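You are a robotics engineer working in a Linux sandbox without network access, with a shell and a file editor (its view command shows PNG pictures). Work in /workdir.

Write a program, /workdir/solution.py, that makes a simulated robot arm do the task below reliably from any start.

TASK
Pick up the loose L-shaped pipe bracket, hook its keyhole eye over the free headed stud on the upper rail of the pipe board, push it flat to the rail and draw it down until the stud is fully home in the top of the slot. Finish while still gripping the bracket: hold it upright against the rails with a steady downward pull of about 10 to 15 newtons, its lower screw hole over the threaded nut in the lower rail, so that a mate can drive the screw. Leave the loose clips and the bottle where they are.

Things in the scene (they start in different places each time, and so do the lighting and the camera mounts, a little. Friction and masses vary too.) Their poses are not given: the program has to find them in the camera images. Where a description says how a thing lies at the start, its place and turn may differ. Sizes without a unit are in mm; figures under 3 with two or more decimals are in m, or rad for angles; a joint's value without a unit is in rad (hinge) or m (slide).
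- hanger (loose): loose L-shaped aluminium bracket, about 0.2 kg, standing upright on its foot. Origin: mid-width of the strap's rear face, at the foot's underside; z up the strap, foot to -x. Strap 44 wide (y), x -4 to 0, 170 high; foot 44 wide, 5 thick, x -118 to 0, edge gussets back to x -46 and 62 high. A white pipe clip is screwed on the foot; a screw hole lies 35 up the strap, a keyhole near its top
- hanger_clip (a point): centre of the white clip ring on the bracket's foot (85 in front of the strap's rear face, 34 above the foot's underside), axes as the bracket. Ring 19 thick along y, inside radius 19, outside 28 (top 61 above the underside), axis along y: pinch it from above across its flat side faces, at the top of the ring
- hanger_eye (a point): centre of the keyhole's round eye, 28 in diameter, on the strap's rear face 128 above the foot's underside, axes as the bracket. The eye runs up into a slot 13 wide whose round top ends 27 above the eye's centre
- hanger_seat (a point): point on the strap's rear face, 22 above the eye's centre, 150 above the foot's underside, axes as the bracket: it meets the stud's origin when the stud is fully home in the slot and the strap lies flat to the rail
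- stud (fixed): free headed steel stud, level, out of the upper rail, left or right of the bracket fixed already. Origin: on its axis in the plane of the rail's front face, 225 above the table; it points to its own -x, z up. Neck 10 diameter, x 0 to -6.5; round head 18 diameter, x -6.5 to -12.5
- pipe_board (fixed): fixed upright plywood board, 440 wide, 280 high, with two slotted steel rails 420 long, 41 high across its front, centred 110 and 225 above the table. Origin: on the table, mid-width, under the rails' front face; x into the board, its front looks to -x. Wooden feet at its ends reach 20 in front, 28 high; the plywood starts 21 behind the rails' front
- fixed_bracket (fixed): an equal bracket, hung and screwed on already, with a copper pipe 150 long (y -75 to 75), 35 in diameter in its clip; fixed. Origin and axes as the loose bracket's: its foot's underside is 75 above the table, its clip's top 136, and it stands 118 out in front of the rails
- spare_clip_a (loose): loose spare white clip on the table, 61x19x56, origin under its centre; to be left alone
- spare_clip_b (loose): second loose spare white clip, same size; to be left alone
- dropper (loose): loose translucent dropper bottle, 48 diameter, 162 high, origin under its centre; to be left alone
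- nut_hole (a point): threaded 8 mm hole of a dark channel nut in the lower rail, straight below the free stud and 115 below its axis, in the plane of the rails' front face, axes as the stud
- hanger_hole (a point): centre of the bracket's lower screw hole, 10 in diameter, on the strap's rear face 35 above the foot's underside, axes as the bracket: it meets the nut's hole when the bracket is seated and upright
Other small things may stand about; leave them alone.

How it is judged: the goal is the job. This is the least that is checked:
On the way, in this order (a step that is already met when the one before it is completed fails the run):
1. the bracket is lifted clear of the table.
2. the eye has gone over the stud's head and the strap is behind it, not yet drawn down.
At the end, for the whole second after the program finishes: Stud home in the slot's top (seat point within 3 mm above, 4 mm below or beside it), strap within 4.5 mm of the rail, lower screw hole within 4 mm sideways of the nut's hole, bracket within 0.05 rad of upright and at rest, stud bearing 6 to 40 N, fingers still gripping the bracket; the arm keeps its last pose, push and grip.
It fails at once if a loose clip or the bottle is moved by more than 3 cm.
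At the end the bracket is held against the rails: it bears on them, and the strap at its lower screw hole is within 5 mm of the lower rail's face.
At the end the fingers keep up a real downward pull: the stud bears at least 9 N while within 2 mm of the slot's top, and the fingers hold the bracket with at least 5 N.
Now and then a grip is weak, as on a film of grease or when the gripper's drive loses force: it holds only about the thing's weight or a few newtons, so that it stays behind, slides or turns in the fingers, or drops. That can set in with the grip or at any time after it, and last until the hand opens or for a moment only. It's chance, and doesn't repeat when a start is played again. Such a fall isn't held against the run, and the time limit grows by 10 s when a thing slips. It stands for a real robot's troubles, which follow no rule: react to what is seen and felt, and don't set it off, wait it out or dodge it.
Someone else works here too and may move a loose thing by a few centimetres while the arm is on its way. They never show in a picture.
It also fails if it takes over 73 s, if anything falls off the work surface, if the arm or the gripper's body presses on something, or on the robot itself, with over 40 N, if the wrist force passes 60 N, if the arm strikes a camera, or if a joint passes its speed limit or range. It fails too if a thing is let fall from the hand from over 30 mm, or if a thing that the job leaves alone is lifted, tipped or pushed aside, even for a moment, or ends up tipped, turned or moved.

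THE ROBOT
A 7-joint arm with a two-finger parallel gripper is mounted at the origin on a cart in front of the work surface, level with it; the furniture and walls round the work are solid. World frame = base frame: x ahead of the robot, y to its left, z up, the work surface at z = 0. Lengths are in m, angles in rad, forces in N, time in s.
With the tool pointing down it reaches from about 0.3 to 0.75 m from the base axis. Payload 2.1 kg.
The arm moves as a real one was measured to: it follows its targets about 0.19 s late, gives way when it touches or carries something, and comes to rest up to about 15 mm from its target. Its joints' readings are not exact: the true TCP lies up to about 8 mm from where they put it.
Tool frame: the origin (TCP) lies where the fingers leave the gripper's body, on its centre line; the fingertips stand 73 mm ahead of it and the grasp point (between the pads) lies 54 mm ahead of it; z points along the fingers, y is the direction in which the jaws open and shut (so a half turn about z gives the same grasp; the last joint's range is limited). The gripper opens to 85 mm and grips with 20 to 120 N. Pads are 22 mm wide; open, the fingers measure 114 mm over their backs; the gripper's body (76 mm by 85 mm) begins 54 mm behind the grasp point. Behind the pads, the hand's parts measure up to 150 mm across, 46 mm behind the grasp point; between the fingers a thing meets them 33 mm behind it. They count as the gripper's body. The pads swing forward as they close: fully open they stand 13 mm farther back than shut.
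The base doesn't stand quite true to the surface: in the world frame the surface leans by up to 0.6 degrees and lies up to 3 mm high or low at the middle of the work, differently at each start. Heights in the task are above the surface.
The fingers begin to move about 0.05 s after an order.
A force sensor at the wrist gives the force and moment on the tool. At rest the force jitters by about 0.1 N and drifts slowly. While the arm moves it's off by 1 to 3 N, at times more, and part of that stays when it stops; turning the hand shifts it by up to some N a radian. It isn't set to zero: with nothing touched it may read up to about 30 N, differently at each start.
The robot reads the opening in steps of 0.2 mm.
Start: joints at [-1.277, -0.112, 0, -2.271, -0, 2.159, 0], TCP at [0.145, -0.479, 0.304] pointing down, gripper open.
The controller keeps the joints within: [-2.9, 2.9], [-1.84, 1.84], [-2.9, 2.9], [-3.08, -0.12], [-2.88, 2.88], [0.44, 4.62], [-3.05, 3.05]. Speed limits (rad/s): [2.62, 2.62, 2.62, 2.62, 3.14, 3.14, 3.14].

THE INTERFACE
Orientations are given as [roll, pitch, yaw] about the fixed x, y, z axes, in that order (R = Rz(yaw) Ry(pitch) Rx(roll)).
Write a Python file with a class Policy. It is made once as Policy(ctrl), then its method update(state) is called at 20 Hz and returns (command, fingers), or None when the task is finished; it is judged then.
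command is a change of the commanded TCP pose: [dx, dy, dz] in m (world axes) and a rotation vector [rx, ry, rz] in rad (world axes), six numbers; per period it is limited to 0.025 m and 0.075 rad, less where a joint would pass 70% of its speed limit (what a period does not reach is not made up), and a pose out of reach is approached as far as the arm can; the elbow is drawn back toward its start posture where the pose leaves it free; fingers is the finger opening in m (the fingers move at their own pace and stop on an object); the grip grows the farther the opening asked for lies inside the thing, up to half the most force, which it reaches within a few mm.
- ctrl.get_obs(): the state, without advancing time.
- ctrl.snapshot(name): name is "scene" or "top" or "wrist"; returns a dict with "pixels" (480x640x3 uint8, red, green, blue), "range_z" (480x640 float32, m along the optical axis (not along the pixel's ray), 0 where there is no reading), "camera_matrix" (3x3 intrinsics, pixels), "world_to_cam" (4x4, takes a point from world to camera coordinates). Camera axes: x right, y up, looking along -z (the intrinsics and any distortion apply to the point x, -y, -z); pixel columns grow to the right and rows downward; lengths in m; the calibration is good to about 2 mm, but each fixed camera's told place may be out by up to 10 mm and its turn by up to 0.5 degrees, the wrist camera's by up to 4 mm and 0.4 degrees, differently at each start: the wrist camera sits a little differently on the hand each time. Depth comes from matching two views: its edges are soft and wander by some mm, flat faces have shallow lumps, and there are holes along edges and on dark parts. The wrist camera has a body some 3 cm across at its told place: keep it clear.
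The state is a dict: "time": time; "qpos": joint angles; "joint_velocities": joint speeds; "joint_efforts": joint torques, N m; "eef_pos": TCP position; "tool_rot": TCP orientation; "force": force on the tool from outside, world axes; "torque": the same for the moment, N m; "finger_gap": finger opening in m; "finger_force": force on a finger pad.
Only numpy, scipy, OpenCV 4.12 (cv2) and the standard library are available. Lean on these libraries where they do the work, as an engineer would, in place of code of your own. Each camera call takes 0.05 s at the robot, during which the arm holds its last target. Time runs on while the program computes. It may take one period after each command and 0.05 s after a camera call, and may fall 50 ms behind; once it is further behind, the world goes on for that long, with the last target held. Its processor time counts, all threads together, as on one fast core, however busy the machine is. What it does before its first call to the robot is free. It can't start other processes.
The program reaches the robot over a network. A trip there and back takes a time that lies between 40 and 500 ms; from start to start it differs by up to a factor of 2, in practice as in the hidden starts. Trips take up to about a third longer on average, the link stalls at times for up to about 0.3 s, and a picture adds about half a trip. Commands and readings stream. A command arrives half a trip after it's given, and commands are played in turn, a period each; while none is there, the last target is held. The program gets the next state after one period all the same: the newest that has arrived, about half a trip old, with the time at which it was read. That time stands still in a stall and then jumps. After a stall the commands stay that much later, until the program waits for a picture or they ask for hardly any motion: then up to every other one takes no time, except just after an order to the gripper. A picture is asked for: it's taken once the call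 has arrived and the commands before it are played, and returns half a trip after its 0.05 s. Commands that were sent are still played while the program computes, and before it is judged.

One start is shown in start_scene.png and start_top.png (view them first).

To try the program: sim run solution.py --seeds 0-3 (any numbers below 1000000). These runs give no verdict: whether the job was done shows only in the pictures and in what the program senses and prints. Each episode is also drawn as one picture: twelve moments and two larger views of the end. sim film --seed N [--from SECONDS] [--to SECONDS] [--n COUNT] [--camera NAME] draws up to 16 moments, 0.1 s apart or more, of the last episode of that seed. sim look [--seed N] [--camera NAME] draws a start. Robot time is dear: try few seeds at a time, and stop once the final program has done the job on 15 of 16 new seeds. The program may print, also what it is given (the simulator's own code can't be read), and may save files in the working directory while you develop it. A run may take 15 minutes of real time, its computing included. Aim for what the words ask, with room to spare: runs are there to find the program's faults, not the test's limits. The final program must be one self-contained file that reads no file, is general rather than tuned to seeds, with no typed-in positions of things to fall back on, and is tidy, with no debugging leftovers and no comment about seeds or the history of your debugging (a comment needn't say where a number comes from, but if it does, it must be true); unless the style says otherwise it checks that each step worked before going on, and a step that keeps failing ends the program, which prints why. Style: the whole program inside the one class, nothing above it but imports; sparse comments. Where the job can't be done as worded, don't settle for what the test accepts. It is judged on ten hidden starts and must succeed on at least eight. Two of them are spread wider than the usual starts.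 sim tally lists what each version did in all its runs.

View /workdir/start_scene.png

View /workdir/start_top.png

```bash
cd /workdir; ls -la; sim --help; sim run --help; sim look --help; sim film --help; nproc; python3 -c "import matplotlib; print(matplotlib.__version__)"
```

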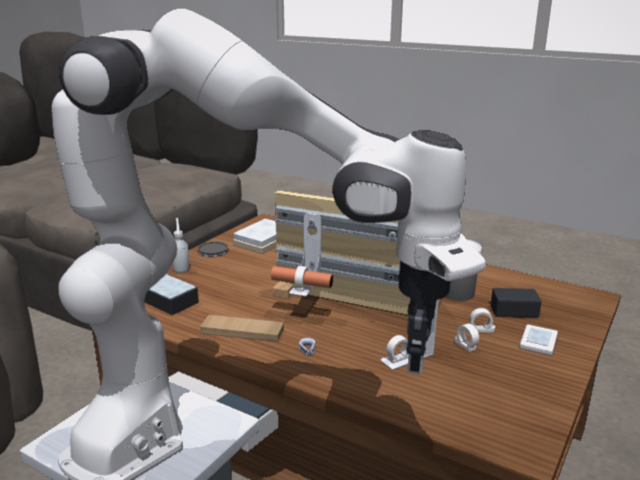

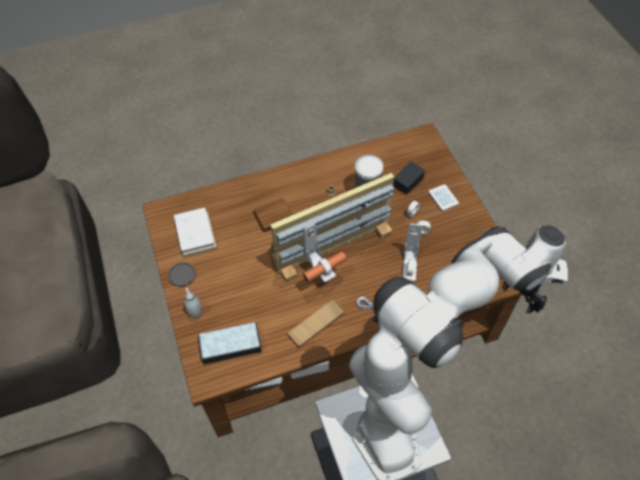

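```text
total 692
drwxr-xr-x  3 agent agent   4096 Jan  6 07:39 .
drwxr-xr-x 23 root  root    4096 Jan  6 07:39 ..
drwxr-xr-x  2 agent agent   4096 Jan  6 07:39 pics
-rw-r--r--  1 agent agent 381109 Jan  1  1970 start_scene.png
-rw-r--r--  1 agent agent 308167 Jan  1  1970 start_top.png
usage: sim [-h] {run,look,film,tally} ...

positional arguments:
  {run,look,film,tally}

options:
  -h, --help            show this help message and exit
usage: sim run [-h] [--seeds SEEDS] [--film] program

positional arguments:
  program

options:
  -h, --help     show this help message and exit
  --seeds SEEDS
  --film
usage: sim look [-h] [--seed SEED] [--camera CAMERA]

options:
  -h, --help       show this help message and exit
  --seed SEED
  --camera CAMERA
usage: sim film [-h] [--seed SEED] [--from START] [--to STOP] [--n N]
                [--camera CAMERA]

options:
  -h, --help       show this help message and exit
  --seed SEED
  --from START
  --to STOP
  --n N
  --camera CAMERA
4
Traceback (most recent call last):
  File "<string>", line 1, in <module>
    import matplotlib; print(matplotlib.__version__)
    ^^^^^^^^^^^^^^^^^
ModuleNotFoundError: No module named 'matplotlib'
```

```bash
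cd /workdir; for s in 1 2 3 4 5 6; do sim look --seed $s --camera top; sim look --seed $s --camera scene; done; sim look --seed 1 --camera wrist; ls pics; python3 -c "import cv2,scipy,numpy;print(cv2.__version__,scipy.__version__,numpy.__version__)"
```

```text
picture: /workdir/pics/look_1.png
picture: /workdir/pics/look_2.png
picture: /workdir/pics/look_3.png
picture: /workdir/pics/look_4.png
picture: /workdir/pics/look_5.png
picture: /workdir/pics/look_6.png
picture: /workdir/pics/look_7.png
picture: /workdir/pics/look_8.png
picture: /workdir/pics/look_9.png
picture: /workdir/pics/look_10.png
picture: /workdir/pics/look_11.png
picture: /workdir/pics/look_12.png
picture: /workdir/pics/look_13.png
look_1.png
look_10.png
look_11.png
look_12.png
look_13.png
look_2.png
look_3.png
look_4.png
look_5.png
look_6.png
look_7.png
look_8.png
look_9.png
4.12.0 1.16.1 2.3.5
```

```bash
cd /workdir; python3 -c "
import cv2,numpy as np
I=[cv2.imread(f'pics/look_{i}.png') for i in range(1,14)]
print([i.shape for i in I])
cv2.imwrite('m1.png',np.vstack([np.hstack(I[0:6:2]),np.hstack(I[6:12:2])]))
cv2.imwrite('m2.png',np.vstack([np.hstack(I[1:6:2]),np.hstack(I[7:12:2])]))
"
```

View /workdir/m1.png

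View /workdir/m2.png

View /workdir/pics/look_13.png

```text
[(480, 640, 3), (480, 640, 3), (480, 640, 3), (480, 640, 3), (480, 640, 3), (480, 640, 3), (480, 640, 3), (480, 640, 3), (480, 640, 3), (480, 640, 3), (480, 640, 3), (480, 640, 3), (480, 640, 3)]
```

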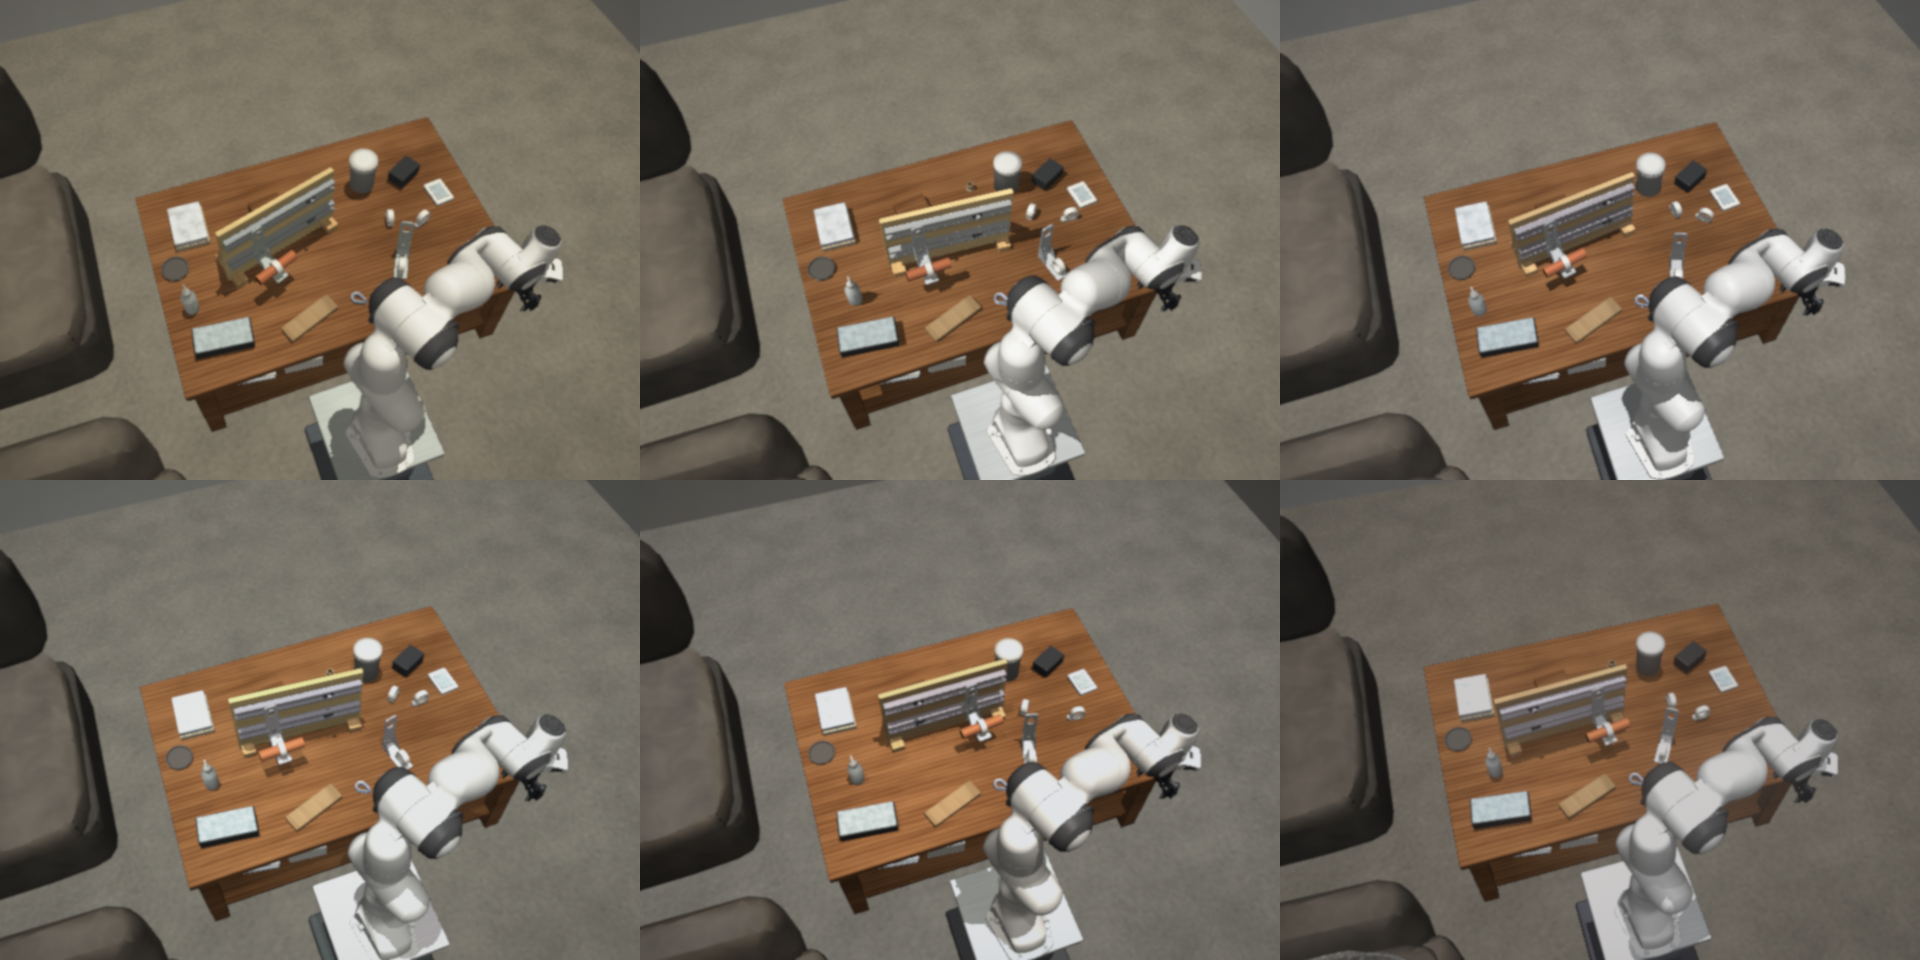

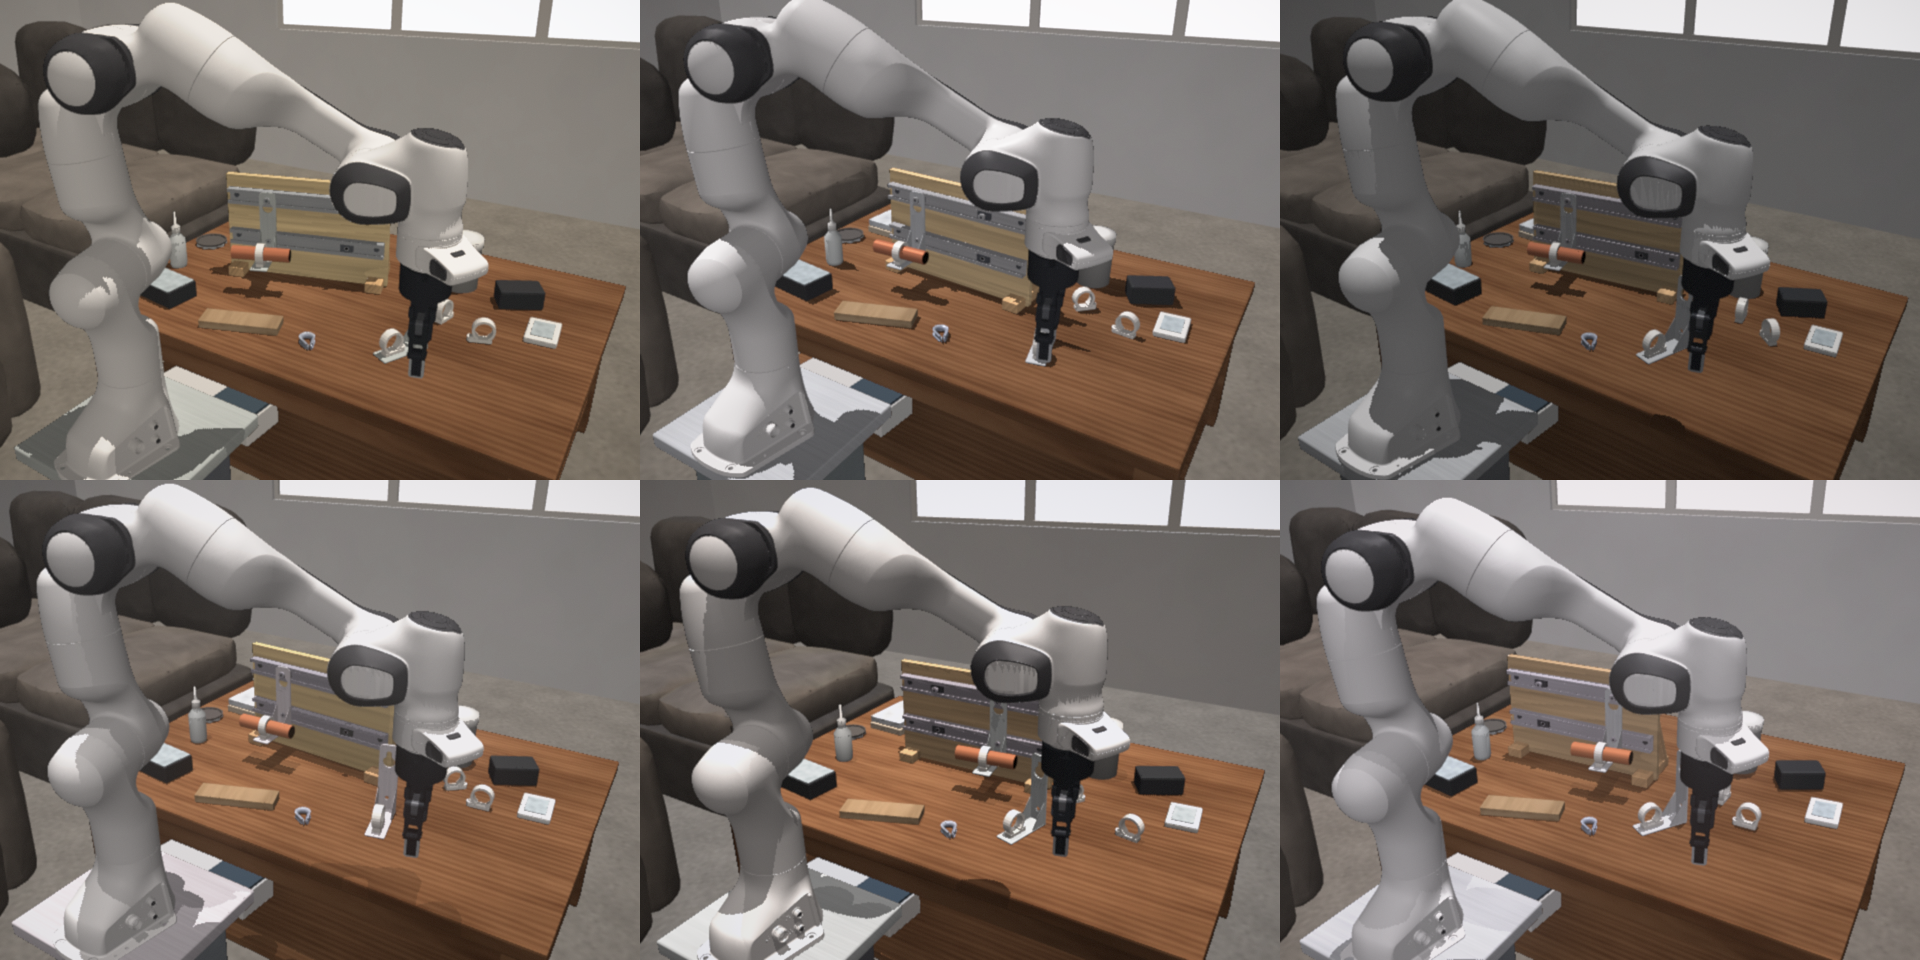

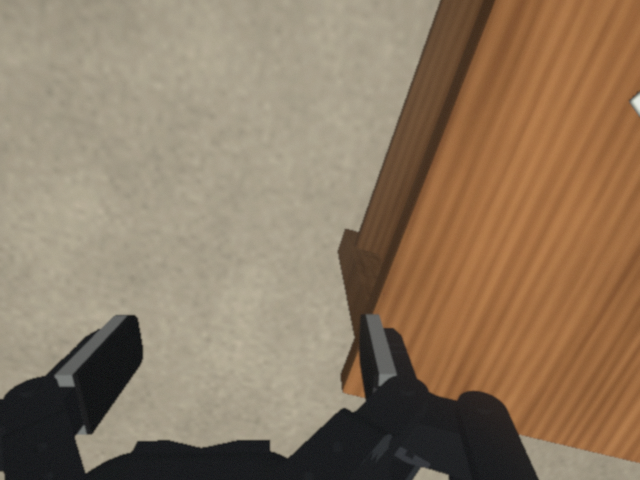

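```bash
cd /workdir; mkdir -p d; cat > probe0.py <<'E'
import numpy as np, pickle, time, os
from scipy.spatial.transform import Rotation as Ro
class Policy:
    def __init__(s,ctrl):
        s.c=ctrl
    def update(s,st):
        np.set_printoptions(precision=4,suppress=True)
        print(st)
        D={'st':st}
        for n in('top','scene','wrist'):
            D[n]=s.c.snapshot(n); print(n,s.c.get_obs()['time'],D[n]['camera_matrix'],np.linalg.inv(D[n]['world_to_cam']),D[n].keys())
        T=np.eye(4);T[:3,:3]=Ro.from_euler('xyz',st['tool_rot']).as_matrix();T[:3,3]=st['eef_pos']
        print(T,np.linalg.inv(T)@np.linalg.inv(D['wrist']['world_to_cam']))
        pickle.dump(D,open('/workdir/d/p0_%d.pkl'%len(os.listdir('/workdir/d')),'wb'))
        return None
E
sim run probe0.py --seeds 1; ls d
```

```text
seed 1: ran (2.13 s)
  peaks (forces smoothed over 0.04 s; joint_speed as a share of its limit): {'wrist_N': 0.06, 'joint_speed': 0.0}
  printed:
    {'time': 0.0, 'qpos': array([-1.2769, -0.1125,  0.    , -2.27  ,  0.    ,  2.1593, -0.    ]), 'joint_velocities': array([-0.0009,  0.0002,  0.0009,  0.001 ,  0.0005,  0.0008,  0.0006]), 'joint_efforts': array([  0.1666, -26.2978,   0.1646,  22.7215,   0.7091,   2.3433,
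            -0.0043]), 'eef_pos': array([ 0.1449, -0.4789,  0.3047]), 'tool_rot': array([ 3.1416, -0.0018, -1.2769]), 'force': array([ 1.2714, -8.0549, -3.6603]), 'torque': array([ 0.0206, -0.0127,  0.0214]), 'finger_force': 0.0, 'finger_gap': 0.08541}
    top 0.2083 [[638.828    0.     318.0188]
     [  0.     638.828  242.6996]
     [  0.       0.       1.    ]] [[-0.3361  0.7967 -0.5023 -0.4812]
     [-0.9417 -0.2911  0.1684  0.3406]
     [-0.012   0.5297  0.8481  1.9122]
     [ 0.      0.      0.      1.    ]] dict_keys(['pixels', 'range_z', 'camera_matrix', 'world_to_cam'])
    scene 0.45 [[635.2592   0.     316.4773]
     [  0.     635.2592 244.4361]
     [  0.       0.       1.    ]] [[ 0.5244  0.3503 -0.7761 -0.6123]
     [-0.8514  0.206  -0.4824 -0.7688]
     [-0.0092  0.9137  0.4063  0.7877]
     [ 0.      0.      0.      1.    ]] dict_keys(['pixels', 'range_z', 'camera_matrix', 'world_to_cam'])
    wrist 0.7083 [[379.7754   0.     319.8633]
     [  0.     379.7754 236.2319]
     [  0.       0.       1.    ]] [[ 0.957  -0.2752 -0.0918  0.1443]
     [ 0.2901  0.907   0.3054 -0.3932]
     [-0.0008 -0.3189  0.9478  0.3754]
     [ 0.      0.      0.      1.    ]] dict_keys(['pixels', 'range_z', 'camera_matrix', 'world_to_cam'])
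    [[ 0.2897 -0.9571  0.0005  0.1449]
     [-0.9571 -0.2897 -0.0017 -0.4789]
     [ 0.0018  0.     -1.      0.3047]
     [ 0.      0.      0.      1.    ]] [[-0.0005 -0.9484 -0.3172 -0.0821]
     [-1.      0.0007 -0.0006 -0.0242]
     [ 0.0008  0.3172 -0.9484 -0.0708]
     [ 0.      0.      0.      1.    ]]
1 run
p0_0.pkl
```

```bash
cd /workdir; cat > u.py <<'E'
import numpy as np, cv2, pickle
np.set_printoptions(precision=4,suppress=True,linewidth=160)
def cloud(s):
    K=s['camera_matrix'];z=s['range_z'].astype(float);v,u=np.mgrid[:480,:640]
    P=np.stack([(u-K[0,2])/K[0,0]*z,-(v-K[1,2])/K[1,1]*z,-z],-1)
    T=np.linalg.inv(s['world_to_cam']);return P@T[:3,:3].T+T[:3,3],z>0
def cm(a,lo,hi,ok=None):
    im=cv2.applyColorMap(np.clip((a-lo)/(hi-lo)*255,0,255).astype(np.uint8),cv2.COLORMAP_TURBO)
    if ok is not None: im[~ok]=0
    return im
def bev(P,ok,x0=.2,x1=.9,y0=-.6,y1=.5,r=.00125,lo=-.01,hi=.3):
    p=P[ok];p=p[np.argsort(p[:,2])];p=p[p[:,2]<.35];H=np.full((int((x1-x0)/r),int((y1-y0)/r)),-1.)
    i=((x1-p[:,0])/r).astype(int);j=((y1-p[:,1])/r).astype(int);m=(i>=0)&(j>=0)&(i<H.shape[0])&(j<H.shape[1])
    H[i[m],j[m]]=p[m,2];H=cv2.dilate(H,np.ones((2,2)));return cm(H,lo,hi,H>-1)
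E
python3 -c "
from u import *
D=pickle.load(open('d/p0_0.pkl','rb'))
o=[];b=[]
for n in('top','scene'):
    P,ok=cloud(D[n]);o.append(cv2.resize(cm(P[...,2],-.02,.3,ok),(880,660),interpolation=0));b.append(bev(P,ok))
cv2.imwrite('m1.png',np.vstack([np.hstack(o),np.hstack([cv2.resize(x,(880,560)) for x in b])]))
"
```

View /workdir/m1.png

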